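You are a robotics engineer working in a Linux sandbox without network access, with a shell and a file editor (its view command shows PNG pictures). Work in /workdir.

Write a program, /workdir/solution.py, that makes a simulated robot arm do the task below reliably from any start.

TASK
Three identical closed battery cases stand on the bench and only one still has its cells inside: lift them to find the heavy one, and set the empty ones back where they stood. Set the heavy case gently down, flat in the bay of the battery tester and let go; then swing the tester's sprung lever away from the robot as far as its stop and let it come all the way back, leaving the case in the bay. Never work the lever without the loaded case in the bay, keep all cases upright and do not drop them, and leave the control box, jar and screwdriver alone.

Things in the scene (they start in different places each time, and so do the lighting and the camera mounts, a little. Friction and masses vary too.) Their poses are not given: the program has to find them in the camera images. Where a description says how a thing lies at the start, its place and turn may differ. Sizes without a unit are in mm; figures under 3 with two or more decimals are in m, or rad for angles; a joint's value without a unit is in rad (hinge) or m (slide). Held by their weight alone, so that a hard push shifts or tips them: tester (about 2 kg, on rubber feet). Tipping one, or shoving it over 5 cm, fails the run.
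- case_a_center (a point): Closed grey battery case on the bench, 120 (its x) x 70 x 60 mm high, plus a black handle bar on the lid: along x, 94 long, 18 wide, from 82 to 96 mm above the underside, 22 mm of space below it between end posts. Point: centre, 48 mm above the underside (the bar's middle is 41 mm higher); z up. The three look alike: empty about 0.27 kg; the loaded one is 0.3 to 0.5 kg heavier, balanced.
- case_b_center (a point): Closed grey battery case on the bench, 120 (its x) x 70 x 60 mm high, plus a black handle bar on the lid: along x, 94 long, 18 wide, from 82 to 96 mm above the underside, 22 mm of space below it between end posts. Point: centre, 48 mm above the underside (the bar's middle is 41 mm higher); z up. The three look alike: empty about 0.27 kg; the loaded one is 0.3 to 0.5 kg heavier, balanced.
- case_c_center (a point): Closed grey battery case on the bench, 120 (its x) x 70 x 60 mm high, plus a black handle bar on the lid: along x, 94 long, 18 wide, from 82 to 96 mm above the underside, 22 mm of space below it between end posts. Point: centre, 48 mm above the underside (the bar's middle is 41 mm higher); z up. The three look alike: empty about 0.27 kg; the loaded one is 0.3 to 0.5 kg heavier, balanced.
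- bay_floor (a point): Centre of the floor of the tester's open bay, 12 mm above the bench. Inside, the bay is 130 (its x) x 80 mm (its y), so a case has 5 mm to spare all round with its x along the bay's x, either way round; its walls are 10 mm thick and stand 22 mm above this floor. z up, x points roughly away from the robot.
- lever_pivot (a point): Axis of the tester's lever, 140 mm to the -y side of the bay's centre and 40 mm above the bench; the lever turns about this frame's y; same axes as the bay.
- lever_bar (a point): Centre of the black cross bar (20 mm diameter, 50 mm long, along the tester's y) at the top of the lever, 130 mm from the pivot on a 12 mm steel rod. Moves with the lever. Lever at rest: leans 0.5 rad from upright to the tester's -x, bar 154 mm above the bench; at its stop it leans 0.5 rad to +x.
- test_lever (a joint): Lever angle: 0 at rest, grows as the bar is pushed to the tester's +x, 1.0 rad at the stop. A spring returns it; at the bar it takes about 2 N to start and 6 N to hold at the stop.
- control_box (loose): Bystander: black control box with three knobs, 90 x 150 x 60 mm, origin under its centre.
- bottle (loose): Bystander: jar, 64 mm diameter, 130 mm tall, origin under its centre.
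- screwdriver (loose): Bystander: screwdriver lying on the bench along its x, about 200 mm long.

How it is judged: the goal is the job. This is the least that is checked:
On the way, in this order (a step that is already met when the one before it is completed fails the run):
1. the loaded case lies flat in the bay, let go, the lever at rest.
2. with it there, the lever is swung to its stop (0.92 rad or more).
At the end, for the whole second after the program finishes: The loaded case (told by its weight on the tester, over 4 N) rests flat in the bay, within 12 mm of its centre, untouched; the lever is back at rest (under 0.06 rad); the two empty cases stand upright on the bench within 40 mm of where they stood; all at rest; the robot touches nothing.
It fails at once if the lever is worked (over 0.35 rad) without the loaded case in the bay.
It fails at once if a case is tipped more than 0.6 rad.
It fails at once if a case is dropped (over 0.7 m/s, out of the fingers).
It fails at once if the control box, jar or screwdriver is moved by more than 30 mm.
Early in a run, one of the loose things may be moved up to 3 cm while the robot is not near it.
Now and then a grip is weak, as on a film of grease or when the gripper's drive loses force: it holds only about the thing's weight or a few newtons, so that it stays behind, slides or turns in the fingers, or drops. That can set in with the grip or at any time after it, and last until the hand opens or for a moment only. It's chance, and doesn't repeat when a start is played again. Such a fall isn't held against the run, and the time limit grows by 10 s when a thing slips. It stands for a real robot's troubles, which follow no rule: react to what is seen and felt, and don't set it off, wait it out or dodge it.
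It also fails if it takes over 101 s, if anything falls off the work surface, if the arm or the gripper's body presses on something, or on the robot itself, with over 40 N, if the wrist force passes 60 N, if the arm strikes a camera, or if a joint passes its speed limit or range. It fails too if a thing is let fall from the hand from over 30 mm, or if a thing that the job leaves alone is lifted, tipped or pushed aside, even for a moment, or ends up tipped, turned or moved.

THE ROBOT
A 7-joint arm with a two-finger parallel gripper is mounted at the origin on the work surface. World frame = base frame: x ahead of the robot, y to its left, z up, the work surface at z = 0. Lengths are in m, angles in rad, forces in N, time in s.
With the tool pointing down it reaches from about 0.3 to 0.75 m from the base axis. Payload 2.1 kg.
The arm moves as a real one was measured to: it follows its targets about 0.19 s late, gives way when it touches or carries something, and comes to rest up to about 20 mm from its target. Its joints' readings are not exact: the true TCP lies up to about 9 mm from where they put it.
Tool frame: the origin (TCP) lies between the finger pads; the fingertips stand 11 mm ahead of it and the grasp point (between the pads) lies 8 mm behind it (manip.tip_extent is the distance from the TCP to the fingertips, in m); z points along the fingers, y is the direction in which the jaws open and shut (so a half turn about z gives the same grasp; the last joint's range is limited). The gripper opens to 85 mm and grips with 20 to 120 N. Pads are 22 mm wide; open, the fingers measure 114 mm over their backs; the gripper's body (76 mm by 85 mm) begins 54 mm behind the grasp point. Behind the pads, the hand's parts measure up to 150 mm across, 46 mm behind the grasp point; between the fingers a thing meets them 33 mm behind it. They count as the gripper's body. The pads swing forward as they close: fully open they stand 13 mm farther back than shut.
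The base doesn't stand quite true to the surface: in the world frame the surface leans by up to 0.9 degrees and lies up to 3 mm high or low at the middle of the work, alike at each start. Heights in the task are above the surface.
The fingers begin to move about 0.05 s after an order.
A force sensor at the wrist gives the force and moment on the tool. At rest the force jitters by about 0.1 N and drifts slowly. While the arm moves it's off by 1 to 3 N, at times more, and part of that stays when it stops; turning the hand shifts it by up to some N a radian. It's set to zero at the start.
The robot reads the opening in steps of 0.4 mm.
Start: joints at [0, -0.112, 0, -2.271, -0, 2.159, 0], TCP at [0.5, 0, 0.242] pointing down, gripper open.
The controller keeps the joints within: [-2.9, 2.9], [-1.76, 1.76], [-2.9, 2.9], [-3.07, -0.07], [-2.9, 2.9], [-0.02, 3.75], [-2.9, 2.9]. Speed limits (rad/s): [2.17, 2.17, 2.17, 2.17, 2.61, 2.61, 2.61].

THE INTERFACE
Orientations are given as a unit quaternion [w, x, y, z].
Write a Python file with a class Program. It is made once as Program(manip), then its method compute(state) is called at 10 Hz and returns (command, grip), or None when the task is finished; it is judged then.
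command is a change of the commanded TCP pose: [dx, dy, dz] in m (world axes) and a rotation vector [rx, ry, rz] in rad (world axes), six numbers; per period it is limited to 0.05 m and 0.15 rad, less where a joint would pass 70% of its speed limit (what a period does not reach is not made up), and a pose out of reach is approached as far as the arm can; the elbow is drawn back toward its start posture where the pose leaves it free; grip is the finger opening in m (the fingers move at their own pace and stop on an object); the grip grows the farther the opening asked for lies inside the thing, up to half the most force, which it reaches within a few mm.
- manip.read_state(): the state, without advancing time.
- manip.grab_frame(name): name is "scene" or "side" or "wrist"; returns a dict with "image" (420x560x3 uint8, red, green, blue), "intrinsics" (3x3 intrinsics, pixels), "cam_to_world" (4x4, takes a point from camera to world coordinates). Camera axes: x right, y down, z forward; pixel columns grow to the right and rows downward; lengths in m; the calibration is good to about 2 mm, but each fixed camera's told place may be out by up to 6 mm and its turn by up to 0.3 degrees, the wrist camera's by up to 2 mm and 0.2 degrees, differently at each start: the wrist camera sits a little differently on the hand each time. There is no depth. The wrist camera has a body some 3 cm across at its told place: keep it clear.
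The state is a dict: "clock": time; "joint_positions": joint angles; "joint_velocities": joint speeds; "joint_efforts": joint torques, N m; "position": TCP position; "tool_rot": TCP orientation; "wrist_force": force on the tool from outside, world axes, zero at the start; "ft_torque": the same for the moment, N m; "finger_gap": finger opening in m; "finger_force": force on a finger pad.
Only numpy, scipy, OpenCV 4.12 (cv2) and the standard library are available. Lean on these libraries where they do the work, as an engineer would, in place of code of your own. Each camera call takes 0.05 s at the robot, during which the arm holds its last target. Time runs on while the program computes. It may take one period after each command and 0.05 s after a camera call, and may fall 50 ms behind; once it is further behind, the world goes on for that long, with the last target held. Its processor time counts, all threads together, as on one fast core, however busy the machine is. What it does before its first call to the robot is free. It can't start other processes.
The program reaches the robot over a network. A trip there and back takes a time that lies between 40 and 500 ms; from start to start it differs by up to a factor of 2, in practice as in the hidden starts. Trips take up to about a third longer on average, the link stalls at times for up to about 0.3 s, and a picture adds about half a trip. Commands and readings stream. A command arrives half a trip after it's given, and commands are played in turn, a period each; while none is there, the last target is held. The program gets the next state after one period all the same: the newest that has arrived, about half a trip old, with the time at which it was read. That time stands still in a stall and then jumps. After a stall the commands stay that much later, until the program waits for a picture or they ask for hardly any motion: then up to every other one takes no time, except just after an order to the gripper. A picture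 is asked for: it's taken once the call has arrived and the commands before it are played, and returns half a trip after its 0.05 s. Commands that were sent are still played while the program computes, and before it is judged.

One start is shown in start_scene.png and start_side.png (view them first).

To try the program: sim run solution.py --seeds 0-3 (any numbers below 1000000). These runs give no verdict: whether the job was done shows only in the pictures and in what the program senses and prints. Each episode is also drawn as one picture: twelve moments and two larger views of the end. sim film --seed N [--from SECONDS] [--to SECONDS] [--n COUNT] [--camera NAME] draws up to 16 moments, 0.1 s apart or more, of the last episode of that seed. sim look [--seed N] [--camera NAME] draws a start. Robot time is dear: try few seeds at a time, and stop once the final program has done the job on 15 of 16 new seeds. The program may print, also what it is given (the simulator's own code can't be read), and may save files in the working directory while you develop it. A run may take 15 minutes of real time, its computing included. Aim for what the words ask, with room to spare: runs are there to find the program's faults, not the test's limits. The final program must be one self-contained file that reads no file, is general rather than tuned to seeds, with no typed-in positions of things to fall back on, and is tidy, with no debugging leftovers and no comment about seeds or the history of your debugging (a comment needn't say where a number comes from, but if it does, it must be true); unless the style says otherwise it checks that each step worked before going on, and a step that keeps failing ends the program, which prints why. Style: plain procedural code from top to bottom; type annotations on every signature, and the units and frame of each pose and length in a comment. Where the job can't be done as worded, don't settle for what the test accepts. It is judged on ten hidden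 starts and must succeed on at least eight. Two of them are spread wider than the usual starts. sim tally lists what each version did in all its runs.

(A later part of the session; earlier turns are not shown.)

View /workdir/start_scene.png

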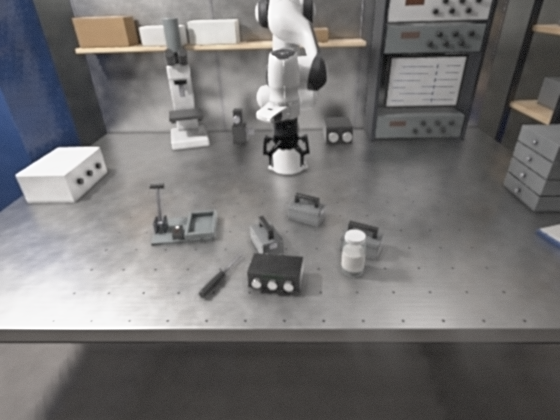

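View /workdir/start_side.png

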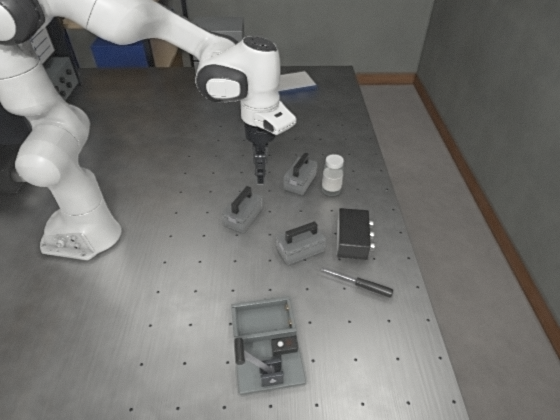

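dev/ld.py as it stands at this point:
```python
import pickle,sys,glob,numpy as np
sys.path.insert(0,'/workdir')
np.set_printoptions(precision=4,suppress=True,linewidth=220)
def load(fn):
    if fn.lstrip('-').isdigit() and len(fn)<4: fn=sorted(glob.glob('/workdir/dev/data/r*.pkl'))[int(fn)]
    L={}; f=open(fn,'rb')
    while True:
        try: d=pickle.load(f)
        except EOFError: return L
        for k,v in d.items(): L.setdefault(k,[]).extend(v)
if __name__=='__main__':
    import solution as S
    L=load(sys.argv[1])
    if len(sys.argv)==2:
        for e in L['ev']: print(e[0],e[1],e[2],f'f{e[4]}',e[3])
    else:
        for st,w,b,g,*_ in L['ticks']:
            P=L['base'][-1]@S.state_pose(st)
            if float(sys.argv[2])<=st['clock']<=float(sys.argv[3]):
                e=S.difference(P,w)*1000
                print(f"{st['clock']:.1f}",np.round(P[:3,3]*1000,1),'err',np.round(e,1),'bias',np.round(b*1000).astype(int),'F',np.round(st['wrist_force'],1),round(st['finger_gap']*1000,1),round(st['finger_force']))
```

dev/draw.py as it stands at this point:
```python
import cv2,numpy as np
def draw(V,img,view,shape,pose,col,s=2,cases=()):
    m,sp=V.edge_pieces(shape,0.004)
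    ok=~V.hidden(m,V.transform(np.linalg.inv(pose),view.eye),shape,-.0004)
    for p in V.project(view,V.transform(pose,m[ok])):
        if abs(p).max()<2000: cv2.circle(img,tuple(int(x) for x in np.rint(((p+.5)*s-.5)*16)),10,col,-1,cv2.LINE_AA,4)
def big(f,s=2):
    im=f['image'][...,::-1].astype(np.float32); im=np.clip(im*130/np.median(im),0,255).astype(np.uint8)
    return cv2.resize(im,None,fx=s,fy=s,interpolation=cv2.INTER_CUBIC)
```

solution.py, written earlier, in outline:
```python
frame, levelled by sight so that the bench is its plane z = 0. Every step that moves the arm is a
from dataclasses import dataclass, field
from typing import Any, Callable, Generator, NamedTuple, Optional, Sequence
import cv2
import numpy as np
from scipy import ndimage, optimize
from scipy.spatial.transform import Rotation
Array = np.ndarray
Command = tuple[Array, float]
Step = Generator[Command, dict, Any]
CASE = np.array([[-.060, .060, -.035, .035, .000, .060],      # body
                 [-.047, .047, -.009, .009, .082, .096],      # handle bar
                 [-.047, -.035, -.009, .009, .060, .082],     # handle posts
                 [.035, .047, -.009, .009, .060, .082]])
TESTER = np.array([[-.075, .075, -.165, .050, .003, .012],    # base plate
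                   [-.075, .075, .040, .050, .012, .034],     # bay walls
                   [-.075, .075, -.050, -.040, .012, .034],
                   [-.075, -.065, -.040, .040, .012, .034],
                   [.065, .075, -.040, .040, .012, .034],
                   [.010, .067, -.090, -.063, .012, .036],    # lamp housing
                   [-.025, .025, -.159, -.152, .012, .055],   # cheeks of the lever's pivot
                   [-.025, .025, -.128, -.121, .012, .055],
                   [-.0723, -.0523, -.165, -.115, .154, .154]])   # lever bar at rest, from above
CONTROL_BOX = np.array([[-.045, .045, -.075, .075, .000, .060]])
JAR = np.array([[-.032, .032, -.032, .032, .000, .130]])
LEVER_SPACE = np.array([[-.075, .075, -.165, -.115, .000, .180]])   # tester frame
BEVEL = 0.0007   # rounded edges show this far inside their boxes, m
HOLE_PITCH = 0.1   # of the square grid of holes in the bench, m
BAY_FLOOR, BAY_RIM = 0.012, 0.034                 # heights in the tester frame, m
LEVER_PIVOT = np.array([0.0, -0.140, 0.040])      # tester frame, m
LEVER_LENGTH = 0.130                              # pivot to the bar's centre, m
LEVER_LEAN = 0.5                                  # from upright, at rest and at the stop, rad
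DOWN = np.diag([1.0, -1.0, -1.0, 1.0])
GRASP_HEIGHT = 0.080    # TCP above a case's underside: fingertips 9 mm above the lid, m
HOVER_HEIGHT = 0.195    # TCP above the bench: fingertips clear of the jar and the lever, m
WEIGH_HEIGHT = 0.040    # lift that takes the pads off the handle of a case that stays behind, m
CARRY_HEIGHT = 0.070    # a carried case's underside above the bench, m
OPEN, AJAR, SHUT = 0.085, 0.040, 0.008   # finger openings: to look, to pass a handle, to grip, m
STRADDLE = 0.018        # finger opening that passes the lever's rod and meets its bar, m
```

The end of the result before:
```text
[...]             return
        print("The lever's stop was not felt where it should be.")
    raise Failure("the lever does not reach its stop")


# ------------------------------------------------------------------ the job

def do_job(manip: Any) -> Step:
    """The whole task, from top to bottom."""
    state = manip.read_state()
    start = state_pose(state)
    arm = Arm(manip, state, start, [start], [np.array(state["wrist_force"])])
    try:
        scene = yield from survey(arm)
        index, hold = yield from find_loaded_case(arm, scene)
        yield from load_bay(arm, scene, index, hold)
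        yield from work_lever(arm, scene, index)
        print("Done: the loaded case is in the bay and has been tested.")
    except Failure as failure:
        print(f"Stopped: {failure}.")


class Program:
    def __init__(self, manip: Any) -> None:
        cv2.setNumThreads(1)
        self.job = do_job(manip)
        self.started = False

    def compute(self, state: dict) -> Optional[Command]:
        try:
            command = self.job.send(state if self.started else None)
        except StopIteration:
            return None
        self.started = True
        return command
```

```bash
cd /workdir/dev; cat > ts.py <<'E'
from ld import *
import solution as S, cv2
from multiprocessing import Pool
cv2.setNumThreads(1)
def run(fn):
    L=load(fn); fr={}
    for n,f,st in L['frames']: fr.setdefault(n,f)
    fixed=[S.make_view(fr[n],np.eye(4),None) for n in ('scene','side')]
    x=[e[3] for e in L['ev'] if e[2]=='refit_tester'][0]; t=S.make_pose(np.array(x[1:x.index(']')].split(),float)/1000)
    o=''
    for sel in ([0,1],[0]):
        gs=S.search([fixed[i] for i in sel],S.top_outline(S.TESTER[:5]),S.BENCH_CENTRE,S.BENCH_REACH,np.arange(-.8,.81,.08),6)
        r=[[S.fit([v],S.TESTER,g,(.012,.012,0,0,0,.07)) for v in fixed] for g in gs]
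        ok=[S.distance(p[0][0],t)<.035 for p in r]
        f=lambda k,m:max([p[m][1] for p,q in zip(r,ok) if q==k],default=0)
        o+=f" | true {f(True,0):.2f} {f(True,1):.2f} false {f(False,0):.2f} {f(False,1):.2f}"
    return f"{t[:2,3]}"+o
for o in Pool(4).map(run,sorted(glob.glob('data/r*.pkl'))[1:36]): print(o)
E
OMP_NUM_THREADS=1 OPENBLAS_NUM_THREADS=1 python3 ts.py
```

```bash
cd /workdir; sed -n 405,762p solution.py; awk 'length>100{print FILENAME": "FNR": "length}' solution.py
```

```text
[ 0.6214 -0.1696] | true 0.51 0.58 false 0.32 0.31 | true 0.51 0.58 false 0.35 0.32
[ 0.6059 -0.222 ] | true 0.63 0.59 false 0.32 0.31 | true 0.66 0.59 false 0.32 0.27
[ 0.5469 -0.1471] | true 0.57 0.57 false 0.35 0.27 | true 0.57 0.57 false 0.36 0.26
[ 0.4782 -0.2826] | true 0.00 0.00 false 0.53 0.52 | true 0.00 0.00 false 0.54 0.42
[ 0.5286 -0.1192] | true 0.58 0.52 false 0.38 0.32 | true 0.57 0.36 false 0.37 0.32
[ 0.6261 -0.2717] | true 0.00 0.00 false 0.45 0.51 | true 0.00 0.00 false 0.45 0.51
[ 0.4301 -0.2535] | true 0.51 0.52 false 0.34 0.29 | true 0.51 0.51 false 0.33 0.25
[ 0.4687 -0.1051] | true 0.51 0.60 false 0.26 0.30 | true 0.51 0.60 false 0.28 0.26
[ 0.5251 -0.0209] | true 0.55 0.51 false 0.33 0.32 | true 0.54 0.45 false 0.34 0.29
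[ 0.4338 -0.2781] | true 0.00 0.00 false 0.72 0.42 | true 0.00 0.00 false 0.70 0.42
[ 0.494  -0.2037] | true 0.49 0.58 false 0.35 0.31 | true 0.51 0.49 false 0.38 0.26
[ 0.5661 -0.1691] | true 0.49 0.49 false 0.33 0.30 | true 0.49 0.49 false 0.29 0.27
[ 0.4228 -0.2323] | true 0.53 0.52 false 0.32 0.32 | true 0.53 0.52 false 0.32 0.26
[ 0.6074 -0.2604] | true 0.00 0.00 false 0.52 0.51 | true 0.00 0.00 false 0.52 0.50
[ 0.5725 -0.3136] | true 0.00 0.00 false 0.52 0.55 | true 0.00 0.00 false 0.52 0.53
[ 0.5132 -0.2882] | true 0.47 0.53 false 0.30 0.30 | true 0.48 0.52 false 0.34 0.35
[ 0.5033 -0.2816] | true 0.00 0.00 false 0.46 0.50 | true 0.00 0.00 false 0.48 0.47
[ 0.4423 -0.3162] | true 0.00 0.00 false 0.50 0.49 | true 0.00 0.00 false 0.50 0.49
[ 0.4917 -0.3129] | true 0.62 0.50 false 0.35 0.26 | true 0.62 0.49 false 0.35 0.25
[ 0.4656 -0.1391] | true 0.50 0.57 false 0.26 0.30 | true 0.50 0.56 false 0.32 0.26
[ 0.5764 -0.2742] | true 0.00 0.00 false 0.53 0.58 | true 0.00 0.00 false 0.53 0.57
[ 0.5604 -0.0178] | true 0.42 0.51 false 0.30 0.30 | true 0.44 0.48 false 0.31 0.27
[ 0.5579 -0.164 ] | true 0.49 0.52 false 0.29 0.28 | true 0.50 0.51 false 0.39 0.26
[ 0.6024 -0.2041] | true 0.58 0.56 false 0.32 0.35 | true 0.58 0.56 false 0.31 0.26
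[ 0.4061 -0.2324] | true 0.46 0.54 false 0.28 0.28 | true 0.46 0.54 false 0.35 0.41
[ 0.614  -0.2064] | true 0.51 0.57 false 0.34 0.33 | true 0.51 0.57 false 0.40 0.55
[ 0.4028 -0.2583] | true 0.48 0.48 false 0.30 0.24 | true 0.47 0.47 false 0.36 0.25
[ 0.4599 -0.1382] | true 0.53 0.52 false 0.32 0.34 | true 0.50 0.51 false 0.32 0.28
[ 0.563  -0.2715] | true 0.50 0.53 false 0.34 0.33 | true 0.51 0.59 false 0.34 0.31
[ 0.3964 -0.3338] | true 0.50 0.60 false 0.32 0.40 | true 0.53 0.55 false 0.33 0.32
[ 0.4086 -0.1621] | true 0.49 0.52 false 0.32 0.30 | true 0.50 0.52 false 0.39 0.27
[ 0.5377 -0.1828] | true 0.00 0.00 false 0.52 0.52 | true 0.00 0.00 false 0.50 0.36
[ 0.4748 -0.0624] | true 0.47 0.58 false 0.33 0.35 | true 0.47 0.58 false 0.32 0.30
[ 0.5602 -0.1992] | true 0.52 0.60 false 0.34 0.29 | true 0.52 0.60 false 0.32 0.23
[ 0.5019 -0.1948] | true 0.00 0.00 false 0.43 0.58 | true 0.00 0.00 false 0.45 0.59
```

```text


def best_cases(views: Sequence[View], guesses: Sequence[Array],
               spread: Sequence[float]) -> list[tuple[Array, float]]:
    """Fit a case at each guessed world pose, as `fit` does: the convincing poses with their
    scores, best first. A case whose handle is not dark scores less."""
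    fits = [fit(views, CASE, guess, spread) for guess in guesses]
    fits = [(pose, score * min(1.0, handle_contrast(views[0], pose) / 0.15)) for pose, score in fits]
    return sorted((item for item in fits if item[1] > GOOD_FIT), key=lambda item: -item[1])


def refit_tester(view: View, guess: Array, cases: Sequence[Array]) -> tuple[Array, float]:
    """The tester's world pose near a guess, and its edge score; `cases` (world) may hide it."""
    guesses = search([view], top_outline(TESTER[:6]), guess[:3, 3], (0.04, 0.04),
                     yaw_of(guess) + np.arange(-0.2, 0.21, 0.04), 2)
    fits = [fit([view], TESTER, pose, (0.007, 0.007, 0.002, 0.004, 0.004, 0.04), cases)
            for pose in [upright(guess), *guesses]]
    return max(fits, key=lambda item: item[1])


# ------------------------------------------------------------------ motion

def tcp(arm: Arm) -> Array:
    """The measured TCP pose, world frame."""
    return arm.base @ state_pose(arm.state)


def state_pose(state: dict) -> Array:
    """The TCP pose in a state, the robot's base frame."""
    pose = make_pose(state["position"])
    pose[:3, :3] = Rotation.from_quat(state["tool_rot"], scalar_first=True).as_matrix()
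    return pose


def force(arm: Arm, periods: int) -> Array:
    """Mean wrist force over the last periods, world axes, N."""
    return np.mean(arm.forces[-periods:], axis=0)


def has_handle(arm: Arm) -> bool:
    """Whether the fingers stand as far apart as a handle is wide."""
    return HANDLE_GAP[0] < arm.state["finger_gap"] < HANDLE_GAP[1]


def jacobians(state: dict) -> tuple[Array, Array]:
    """Motion of the TCP and of the flange (m, rad; the robot's base axes) per rad of each joint."""
    frames = [np.eye(4)]
    for (a, d, twist), angle in zip(LINKS, state["joint_positions"]):
        frames.append(frames[-1] @ shifted(np.eye(4), [a, 0, 0, twist, 0, 0]) @ make_pose([0, 0, d], angle))
    axes, origins = np.array(frames)[1:, :3, 2], np.array(frames)[1:, :3, 3]
    at_tcp, at_flange = (np.c_[np.cross(axes, point - origins), axes].T
                         for point in (state["position"], origins[-1] + FLANGE * axes[-1]))
    return at_tcp, at_flange


def tick(arm: Arm, wanted: Array, servo: Array) -> Step:
    """One period towards a wanted TCP pose (world frame). The `servo` parts of the arm's error
    against the pose wanted `lag` periods ago are integrated into the command, and the command
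    leads by most of what the arm's springs need to overcome the joints' friction."""
    before = shifted(arm.trail[-1], arm.bias)
    error = difference(arm.trail[-min(arm.lag, len(arm.trail))], tcp(arm))
    if arm.fresh:
        limit = np.repeat([0.03, 0.06], 3)   # m, rad
        arm.bias = np.clip(arm.bias + 0.55 / arm.lag * servo * error, -limit, limit)
    aim = shifted(wanted, arm.bias)
    at_tcp, at_flange = jacobians(arm.state)
    joint_step = np.linalg.pinv(at_tcp) @ difference(aim, before)
    arm.heading = np.clip(arm.heading + joint_step / 0.006, -1, 1)
    springs = JOINT_SPRINGS + at_flange.T @ FLANGE_SPRINGS @ at_flange
    lead = at_tcp @ np.linalg.solve(springs, 0.8 * FRICTION * arm.heading)
    target = shifted(np.linalg.inv(arm.base) @ aim, lead)
    command = difference(target, arm.sent)
    arm.sent = target
    arm.trail.append(wanted)
    state = yield command, arm.grip
    arm.state, arm.fresh = state, state["clock"] > arm.state["clock"]
    arm.forces.append(np.array(state["wrist_force"]))


def wait(arm: Arm, periods: int, servo: Array = NOTHING) -> Step:
    """Keep the wanted pose for some periods."""
    for _ in range(periods):
        yield from tick(arm, arm.trail[-1], servo)


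def follow(arm: Arm, path: Callable[[float], Array], speed: float, servo: Array,
           stop: Optional[Callable[[], bool]] = None) -> Step:
    """Run smoothly along a path (0..1 -> TCP pose, world frame) at a mean `speed` in m/s.
    Returns False if `stop` cut it short."""
    poses = [path(part) for part in np.linspace(0, 1, 9)]
    changes = np.array([difference(after, before) for before, after in zip(poses, poses[1:])])
    length = np.linalg.norm(changes[:, :3], axis=1).sum()
    turn = np.linalg.norm(changes[:, 3:], axis=1).sum()
    duration = max(length / speed, turn / 0.65, np.sqrt(6 * length / 1.2))
    for part in np.linspace(0, 1, int(duration / PERIOD) + 2)[1:]:
        if stop is not None and stop():
            return False
        yield from tick(arm, path(part * part * (3 - 2 * part)), servo)
    return True


def glide(arm: Arm, goal: Array, speed: float, servo: Array,
          stop: Optional[Callable[[], bool]] = None) -> Step:
    """Run straight to a TCP pose (world frame) at a mean `speed` in m/s; as `follow`."""
    start = arm.trail[-1]
    change = difference(goal, start)
    return (yield from follow(arm, lambda part: shifted(start, part * change), speed, servo, stop))


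def settle(arm: Arm, tolerance: float, patience: float) -> Step:
    """Servo until the TCP rests within `tolerance` m of the wanted pose, for at most `patience`
    s. Returns whether it got there."""
    yield from wait(arm, arm.lag - 1, ALL)
    for _ in range(round(patience / PERIOD)):
        before = tcp(arm)
        yield from wait(arm, 1, ALL)
        error = np.abs(difference(arm.trail[-1], tcp(arm)))
        moved = np.linalg.norm(difference(tcp(arm), before)[:3])
        if max(error[:3].max(), 0.06 * error[3:].max(), 2 * moved) < tolerance:
            return True
    return False


def look(arm: Arm) -> View:
    """Take a wrist picture."""
    frame = arm.manip.grab_frame("wrist")
    arm.state = arm.manip.read_state()
    return make_view(frame, arm.base, OPEN_OUTLINE if arm.grip == OPEN else SHUT_OUTLINE)


def look_from(arm: Arm, pose: Array) -> Step:
    """Take the empty hand to a TCP pose (world frame) and return the wrist picture from there."""
    arm.grip = OPEN
    yield from glide(arm, pose, 0.25, NOTHING)
    yield from wait(arm, 4, ALL)
    return look(arm)


def above(pose: Array, height: float) -> Array:
    """The world TCP pose that points down, `height` m over a thing's world pose."""
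    return raised(upright(pose), height) @ DOWN


def back_off(arm: Arm) -> Step:
    """Open the fingers and rise until they are clear of everything."""
    arm.grip = AJAR
    for _ in range(arm.lag + 15):
        yield from wait(arm, 1)
        if arm.state["finger_gap"] > AJAR - 0.006:
            break
    else:
        raise Failure("the fingers do not open")
    here = arm.trail[-1]
    yield from glide(arm, raised(here, max(0.03, HOVER_HEIGHT - here[2, 3])), 0.15, NOTHING)


# ------------------------------------------------------------------ finding things

def clearance(positions: Array, yaws: Array, shape: Array, pose: Array) -> Array:
    """Level gap (m) between a case at each of the world positions (x, y in m) and yaws (rad) and
    the first box of a shape at a world pose; 0 where they overlap."""
    rim = edge_pieces(CASE[:1], 0.014)[0]
    rim = rim[rim[:, 2] == 0] @ [1, 1j, 0]
    points = (positions @ [1, 1j])[..., None] + np.exp(1j * yaws)[..., None] * rim
    points = (points - pose[:2, 3] @ [1, 1j]) * np.exp(-1j * yaw_of(pose))
    x0, x1, y0, y1 = shape[0, :4]
    out_x = np.maximum(np.maximum(x0 - points.real, points.real - x1), 0)
    out_y = np.maximum(np.maximum(y0 - points.imag, points.imag - y1), 0)
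    return np.hypot(out_x, out_y).min(axis=-1)


def gap_to_tester(case: Array, tester: Array) -> float:
    """Level gap between a case and the tester, both world poses, m."""
    return float(clearance(case[:2, 3], np.array(yaw_of(case)), TESTER, tester))


def look_at_tester(arm: Arm, guess: Array, cases: Sequence[Array]) -> Step:
    """Look at the tester from close above its guessed world pose: the view, its pose and score."""
    view = yield from look_from(arm, above(guess @ make_pose([0.02, -0.04, 0]), 0.28))
    return (view, *refit_tester(view, guess, cases))


def level_world(arm: Arm, view: View) -> None:
    """Level the world frame on the bench in a view taken while it was still the robot's base frame."""
    bench = bench_plane(view)
    if bench is None:
        print("The bench's holes do not show; taking it as level with the robot's base.")
        return
    arm.base = np.linalg.inv(bench)
    arm.trail = [arm.base @ pose for pose in arm.trail]


def fixed_views(arm: Arm) -> list[View]:
    """Take the fixed cameras' pictures, and learn the link's delay from how long they take."""
    frames, clocks = [], []
    for name in ("scene", "side"):
        frames.append(arm.manip.grab_frame(name))
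        clocks.append(arm.manip.read_state()["clock"])
    trip = (clocks[1] - clocks[0] - 0.05) / 1.5   # a picture takes 0.05 s and 1.5 trips
    arm.lag = max(4, round((0.28 + trip) / PERIOD))
    return [make_view(frame, np.eye(4), None) for frame in frames]


def find_bystanders(fixed: Sequence[View]) -> list[tuple[Array, Array]]:
    """Shapes and world poses of the bystanders tall enough to be in a carried case's way."""
    around = np.linspace(0, 2 * np.pi, 100, endpoint=False)
    lid = np.c_[0.029 * np.cos(around), 0.029 * np.sin(around), np.full(100, JAR[0, 5])]
    jar = search(fixed, (lid, around), BENCH_CENTRE, BENCH_REACH, np.zeros(1), 1)[0]
    box = search(fixed, top_outline(CONTROL_BOX), BENCH_CENTRE, BENCH_REACH,
                 np.arange(0, np.pi, 0.2), 1)[0]
    return [(JAR, jar), (CONTROL_BOX, box)]


def spot_tester(fixed: Sequence[View]) -> Array:
    """The tester's rough world pose, from the fixed cameras."""
    guesses = search(fixed, top_outline(TESTER[:5]), BENCH_CENTRE, BENCH_REACH,
                     np.arange(-0.8, 0.81, 0.08), 6)
    fits = [[fit([view], TESTER, guess, (0.012, 0.012, 0, 0, 0, 0.07)) for view in fixed]
            for guess in guesses]
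    pair = max(fits, key=lambda pair: sum(score for _, score in pair))
    return max(pair, key=lambda item: item[1])[0]


def find_cases(arm: Arm, fixed: Sequence[View], tester: Array) -> Step:
    """Look from one station after another, starting where the arm is, until three cases are found
    that the fixed cameras see too: their world poses. `tester` is a world pose."""
    found: list[tuple[Array, float]] = []
    for number, station in enumerate(SURVEY_STATIONS):
        view = (yield from look_from(arm, make_pose(station) @ DOWN)) if number else look(arm)
        if number:
            fixed = fixed_views(arm)
        guesses = search([view], top_outline(CASE[:2]), (station[0] + 0.03, station[1], 0.0),
                         (0.27, 0.38), np.arange(0, np.pi, 0.1), 30)
        guesses = [pose for pose in guesses
                   if handle_contrast(view, pose) > 0.05 and gap_to_tester(pose, tester) > 0][:14]
        for pose, score in best_cases([view], guesses, (0.006, 0.006, 0.002, 0, 0, 0.08)):
            echoes = [fit([other], CASE, pose, (0.014, 0.014, 0, 0, 0, 0.04))[1] for other in fixed]
            found.append((pose, (score + float(np.mean(echoes))) / 2))
        cases: list[Array] = []
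        for pose, score in sorted(found, key=lambda item: -item[1]):
            if score > SURE_FIT and all(distance(pose, other) > 0.075 for other in cases):
                cases.append(pose)
        if len(cases) >= 3:
            return cases[:3]
    raise Failure("fewer than three cases are to be seen")


def survey(arm: Arm) -> Step:
    """Find everything on the bench: returns the Scene."""
    arm.mount = np.linalg.inv(tcp(arm)) @ look(arm).camera
    level_world(arm, (yield from look_from(arm, make_pose(SURVEY_STATIONS[0]) @ DOWN)))
    fixed = fixed_views(arm)
    guess = spot_tester(fixed)
    cases = yield from find_cases(arm, fixed, guess)
    _, tester, score = yield from look_at_tester(arm, guess, cases)
    if score < GOOD_FIT:
        raise Failure("the tester is not to be seen")
    return Scene(tester, cases, find_bystanders(fixed))


def leaning_cases(views: Sequence[View], near: Array) -> list[tuple[Array, float]]:
    """World poses and scores, best first, that a case may have that has come down on the tester
    near a world pose: flat on its floor or its walls, or leaning on a wall."""
    spread = (0.008, 0.008, 0.008, 0.12, 0.1, 0.08)
    halfway = (BAY_FLOOR + BAY_RIM) / 2
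    stances = [(BAY_FLOOR, 0, 0), (BAY_RIM, 0, 0), (halfway, -0.36, 0), (halfway, 0.36, 0),
               (halfway, 0, -0.2), (halfway, 0, 0.2)]   # height in m, roll and pitch in rad
    handle = make_pose([0, 0, CASE[1, 5]])
    guesses = []
    for height, roll, pitch in stances:
        lean = handle @ shifted(np.eye(4), [0, 0, 0, roll, pitch, 0]) @ np.linalg.inv(handle)
        guesses += [pose @ lean for pose in search(
            views, top_outline(CASE[1:2]), [*near[:2, 3], height], (0.07, 0.07),
            yaw_of(near) + np.arange(-0.8, 0.81, 0.1), 3)]
    fits = best_cases(views, guesses, spread)
    guesses = [make_pose([*pose[:2, 3], height], yaw_of(pose))
               @ shifted(np.eye(4), [-pitch * shift, roll * shift, 0, roll, pitch, 0])
               for pose in [near, *(pose for pose, _ in fits[:2])]
               for height, roll, pitch in stances for shift in (0.025, 0.06)]
    return sorted(fits + best_cases(views, guesses, spread), key=lambda item: -item[1])


def locate_case(arm: Arm, scene: Scene, index: int) -> Step:
    """Look at a case from close above, bring its world pose up to date and return that."""
    others = scene.cases[:index] + scene.cases[index + 1:]
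    misses = 0
    for _ in range(TRIES):
        guess = facing(upright(scene.cases[index]), yaw_of(scene.tester))
        view = yield from look_from(arm, above(guess, HOVER_HEIGHT + 0.06 * min(misses, 2)))
        turns = np.arange(0, np.pi, 0.1) if misses else np.arange(-0.6, 0.61, 0.1)
        guesses = search([view], top_outline(CASE[:2]), [*guess[:2, 3], 0], [0.05 * (1 + misses)] * 2,
                         yaw_of(guess) + turns, 2 + 3 * misses)
        views, fits = [view], []
        if gap_to_tester(guess, scene.tester) < 0.01:
            # It may lean on the tester: its height and tilt take a second point of view.
            aside = above(guess @ make_pose([-0.03, 0.12, 0]), HOVER_HEIGHT + 0.03)
            views.append((yield from look_from(arm, aside)))
            fits = leaning_cases(views, guess)
        fits += best_cases(views, [guess, *guesses], (0.008, 0.008, 0.003, 0.01, 0.01, 0.08))
        fits = [item for item in fits if all(distance(item[0], other) > 0.06 for other in others)]
        if not fits:
            misses += 1
            continue
        scene.cases[index] = facing(max(fits, key=lambda item: item[1])[0], yaw_of(guess))
        if distance(scene.cases[index], guess) < 0.04 and not misses:
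            return scene.cases[index]
        misses = 0
    raise Failure("a case is not to be found upright near where it was")


# ------------------------------------------------------------------ handling cases

def case_in_hand(arm: Arm, view: View) -> Optional[Array]:
    """Pose of the held case in the tool frame; None if no case is seen there. It may have slid
    down the pads, but it hangs balanced below them and so stays square to the hand."""
    tool = view.camera @ np.linalg.inv(arm.mount)
    fits = [fit([view], CASE, tool @ DOWN @ make_pose([0, 0, -GRASP_HEIGHT - slide]),
                (0.008, 0.004, 0.005, 0.003, 0.003, 0.015)) for slide in (0.0, 0.01, 0.02)]
    case, score = max(fits, key=lambda item: item[1])
    return np.linalg.inv(tool) @ case if has_handle(arm) and score > GOOD_FIT else None


def set_down(arm: Arm, hold: Hold, seat: Array) -> Step:
    """Lower the held case slowly towards a seat (the case's world pose) until it is borne.
    Returns how far above the seat it stands then, m; None if it left the fingers."""
    goal = seat @ np.linalg.inv(hold.in_hand)

    def borne() -> float:
        return float(force(arm, 2)[2] - hold.tare[2] + hold.weight)

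    while has_handle(arm):
        if borne() > 0.6 * hold.weight:
            yield from wait(arm, arm.lag)
            if borne() > 0.7 * hold.weight and has_handle(arm):
                return tcp(arm)[2, 3] - goal[2, 3]
        if arm.trail[-1][2, 3] < goal[2, 3] - 0.04:
            raise Failure("nothing bears the case where it is to stand")
        free = tcp(arm)[2, 3] > goal[2, 3] + 0.004 and borne() < 0.3 * hold.weight
        yield from tick(arm, raised(arm.trail[-1], -0.008 / arm.lag), LEVEL if free else NOTHING)
    return None


def reach_handle(arm: Arm, grasp: Array) -> Step:
    """Bring the fingers down on both sides of a handle to a TCP pose (world frame). Returns False
    if they meet something on the way."""
    arm.grip = AJAR
    if distance(arm.trail[-1], grasp) > 0.03:
        yield from glide(arm, grasp @ make_pose([0, 0, GRASP_HEIGHT - HOVER_HEIGHT]), 0.2, NOTHING)
    yield from glide(arm, grasp @ make_pose([0, 0, -0.06]), 0.15, NOTHING)
    free = force(arm, 5)

    def bumped() -> bool:
        return bool(np.linalg.norm(force(arm, 2) - free) > 4.5)

    if (yield from glide(arm, grasp, 0.06, LEVEL, bumped)):
        yield from settle(arm, 0.0025, 1.0)
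    return not bumped()

solution.py: 223: 106
solution.py: 274: 103
solution.py: 383: 102
solution.py: 396: 101
solution.py: 412: 101
solution.py: 453: 108
solution.py: 588: 103
solution.py: 695: 102
solution.py: 790: 101
solution.py: 799: 105
solution.py: 820: 101
solution.py: 821: 104
solution.py: 892: 102
```

```bash
cd /workdir/dev; cat > ts2.py <<'E'
from ld import *
import solution as S, cv2
from draw import big
ims=[]
for k,fn in enumerate(sorted(glob.glob('data/r*.pkl'))[1:]):
    L=load(fn); i=[j for j,f in enumerate(L['frames']) if f[0]=='side'][0]
    fs=[f for f in L['fits'] if f[1]==9]; first=[f for f in fs if f[0]==fs[0][0]]
    pairs=[(a,b) for a,b in zip(first[::2],first[1::2])]; a,b=max(pairs,key=lambda p:p[0][4]+p[1][4])
    T=[np.array(e[3][1:e[3].index(']')].split(),float)[:2] for e in L['ev'] if e[2]=='refit_tester']
    d=T[0]-b[3][:2,3]*1000
    print(k,round(L['frames'][i][2]['clock'],1),'close-scene',np.round(T[0]-a[3][:2,3]*1000),'close-side',np.round(d),'later',[np.round(t-T[0]).tolist() for t in T[1:2]])
    if np.linalg.norm(d)>25 and len(ims)<6:
        j=[e[4] for e in L['ev'] if e[2]=='refit_tester'][0]
        for f,base,p in ((L['frames'][i][1],np.eye(4),b[3]),(L['frames'][j][1],L['base'][-1],max([f for f in fs if f[0]==j],key=lambda f:f[4])[3])):
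            v=S.make_view(f,base,None); im=big(f,1); m,_=S.edge_pieces(S.TESTER,.008);P=S.transform(p,m)
            for q in S.project(v,P[~S.hidden(v,P,S.TESTER,p,-.0004)]): cv2.circle(im,(round(q[0]),round(q[1])),0,(0,0,255),-1)
            ims.append(im)
cv2.imwrite('../m.png',np.vstack([np.hstack(ims[0::2]),np.hstack(ims[1::2])]))
E
python3 ts2.py
```

View /workdir/m.png

```text
0 0.5 close-scene [11. -7.] close-side [12. -4.] later [[1.0, 3.0]]
1 0.5 close-scene [ 14. -22.] close-side [ 26. -15.] later [[1.0, 4.0]]
2 0.7 close-scene [-30.   7.] close-side [-21.   5.] later [[1.0, 4.0]]
3 0.5 close-scene [-15. -41.] close-side [ -1. -33.] later []
4 0.6 close-scene [-20.  -5.] close-side [-3. -1.] later []
5 0.5 close-scene [  2. -42.] close-side [ 14. -39.] later []
6 0.5 close-scene [-10.  19.] close-side [-5. 17.] later []
7 0.5 close-scene [ 14. -20.] close-side [25. -7.] later []
8 0.5 close-scene [11.  3.] close-side [24.  9.] later []
9 0.5 close-scene [-31. -40.] close-side [-27. -19.] later []
10 0.7 close-scene [ -4. -27.] close-side [ 12. -21.] later []
11 0.6 close-scene [-7. 10.] close-side [10. 13.] later []
12 0.7 close-scene [ 9. -1.] close-side [17.  5.] later []
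13 0.4 close-scene [ -8. -35.] close-side [ -3. -34.] later []
14 0.6 close-scene [ 15. -37.] close-side [ 20. -30.] later []
15 0.7 close-scene [ 18. -28.] close-side [ 23. -18.] later []
16 0.5 close-scene [  5. -35.] close-side [ 21. -22.] later []
17 0.6 close-scene [-24. -44.] close-side [-10. -35.] later []
18 0.5 close-scene [  4. -32.] close-side [ 16. -28.] later []
19 0.5 close-scene [10. -5.] close-side [23.  5.] later []
20 0.5 close-scene [  1. -43.] close-side [ 16. -37.] later []
21 0.6 close-scene [-17.  -3.] close-side [-7. -2.] later []
22 0.5 close-scene [-16.  18.] close-side [-3. 12.] later []
23 0.5 close-scene [ 7. -9.] close-side [18.  2.] later []
24 0.7 close-scene [-13.   5.] close-side [-6.  5.] later []
25 0.5 close-scene [25. -5.] close-side [27. -5.] later []
26 0.5 close-scene [-3.  5.] close-side [ 2. 14.] later []
27 2.5 close-scene [12.  5.] close-side [20. 18.] later [[1.0, 4.0]]
28 2.2 close-scene [-25. -11.] close-side [-17.  -6.] later [[1.0, 4.0]]
29 2.5 close-scene [-8. -9.] close-side [  9. -16.] later [[1.0, 3.0]]
30 2.4 close-scene [-4. -8.] close-side [1. 3.] later [[2.0, 4.0]]
31 2.5 close-scene [-26. -28.] close-side [ -9. -22.] later [[1.0, 3.0]]
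32 2.3 close-scene [ 3. -6.] close-side [ 6. -0.] later [[0.0, 5.0]]
33 2.4 close-scene [ 21. -17.] close-side [ 26. -14.] later [[1.0, 4.0]]
34 2.2 close-scene [-14. -32.] close-side [ -3. -25.] later [[0.0, 4.0]]
35 2.4 close-scene [ 21. -17.] close-side [ 26. -14.] later [[1.0, 4.0]]
36 2.2 close-scene [-14. -32.] close-side [ -3. -25.] later [[1.0, 4.0]]
37 2.4 close-scene [-4. -8.] close-side [1. 3.] later [[1.0, 0.0]]
38 2.4 close-scene [ 21. -16.] close-side [ 26. -14.] later [[1.0, 4.0]]
39 2.5 close-scene [12.  5.] close-side [20. 18.] later [[1.0, 3.0]]
```

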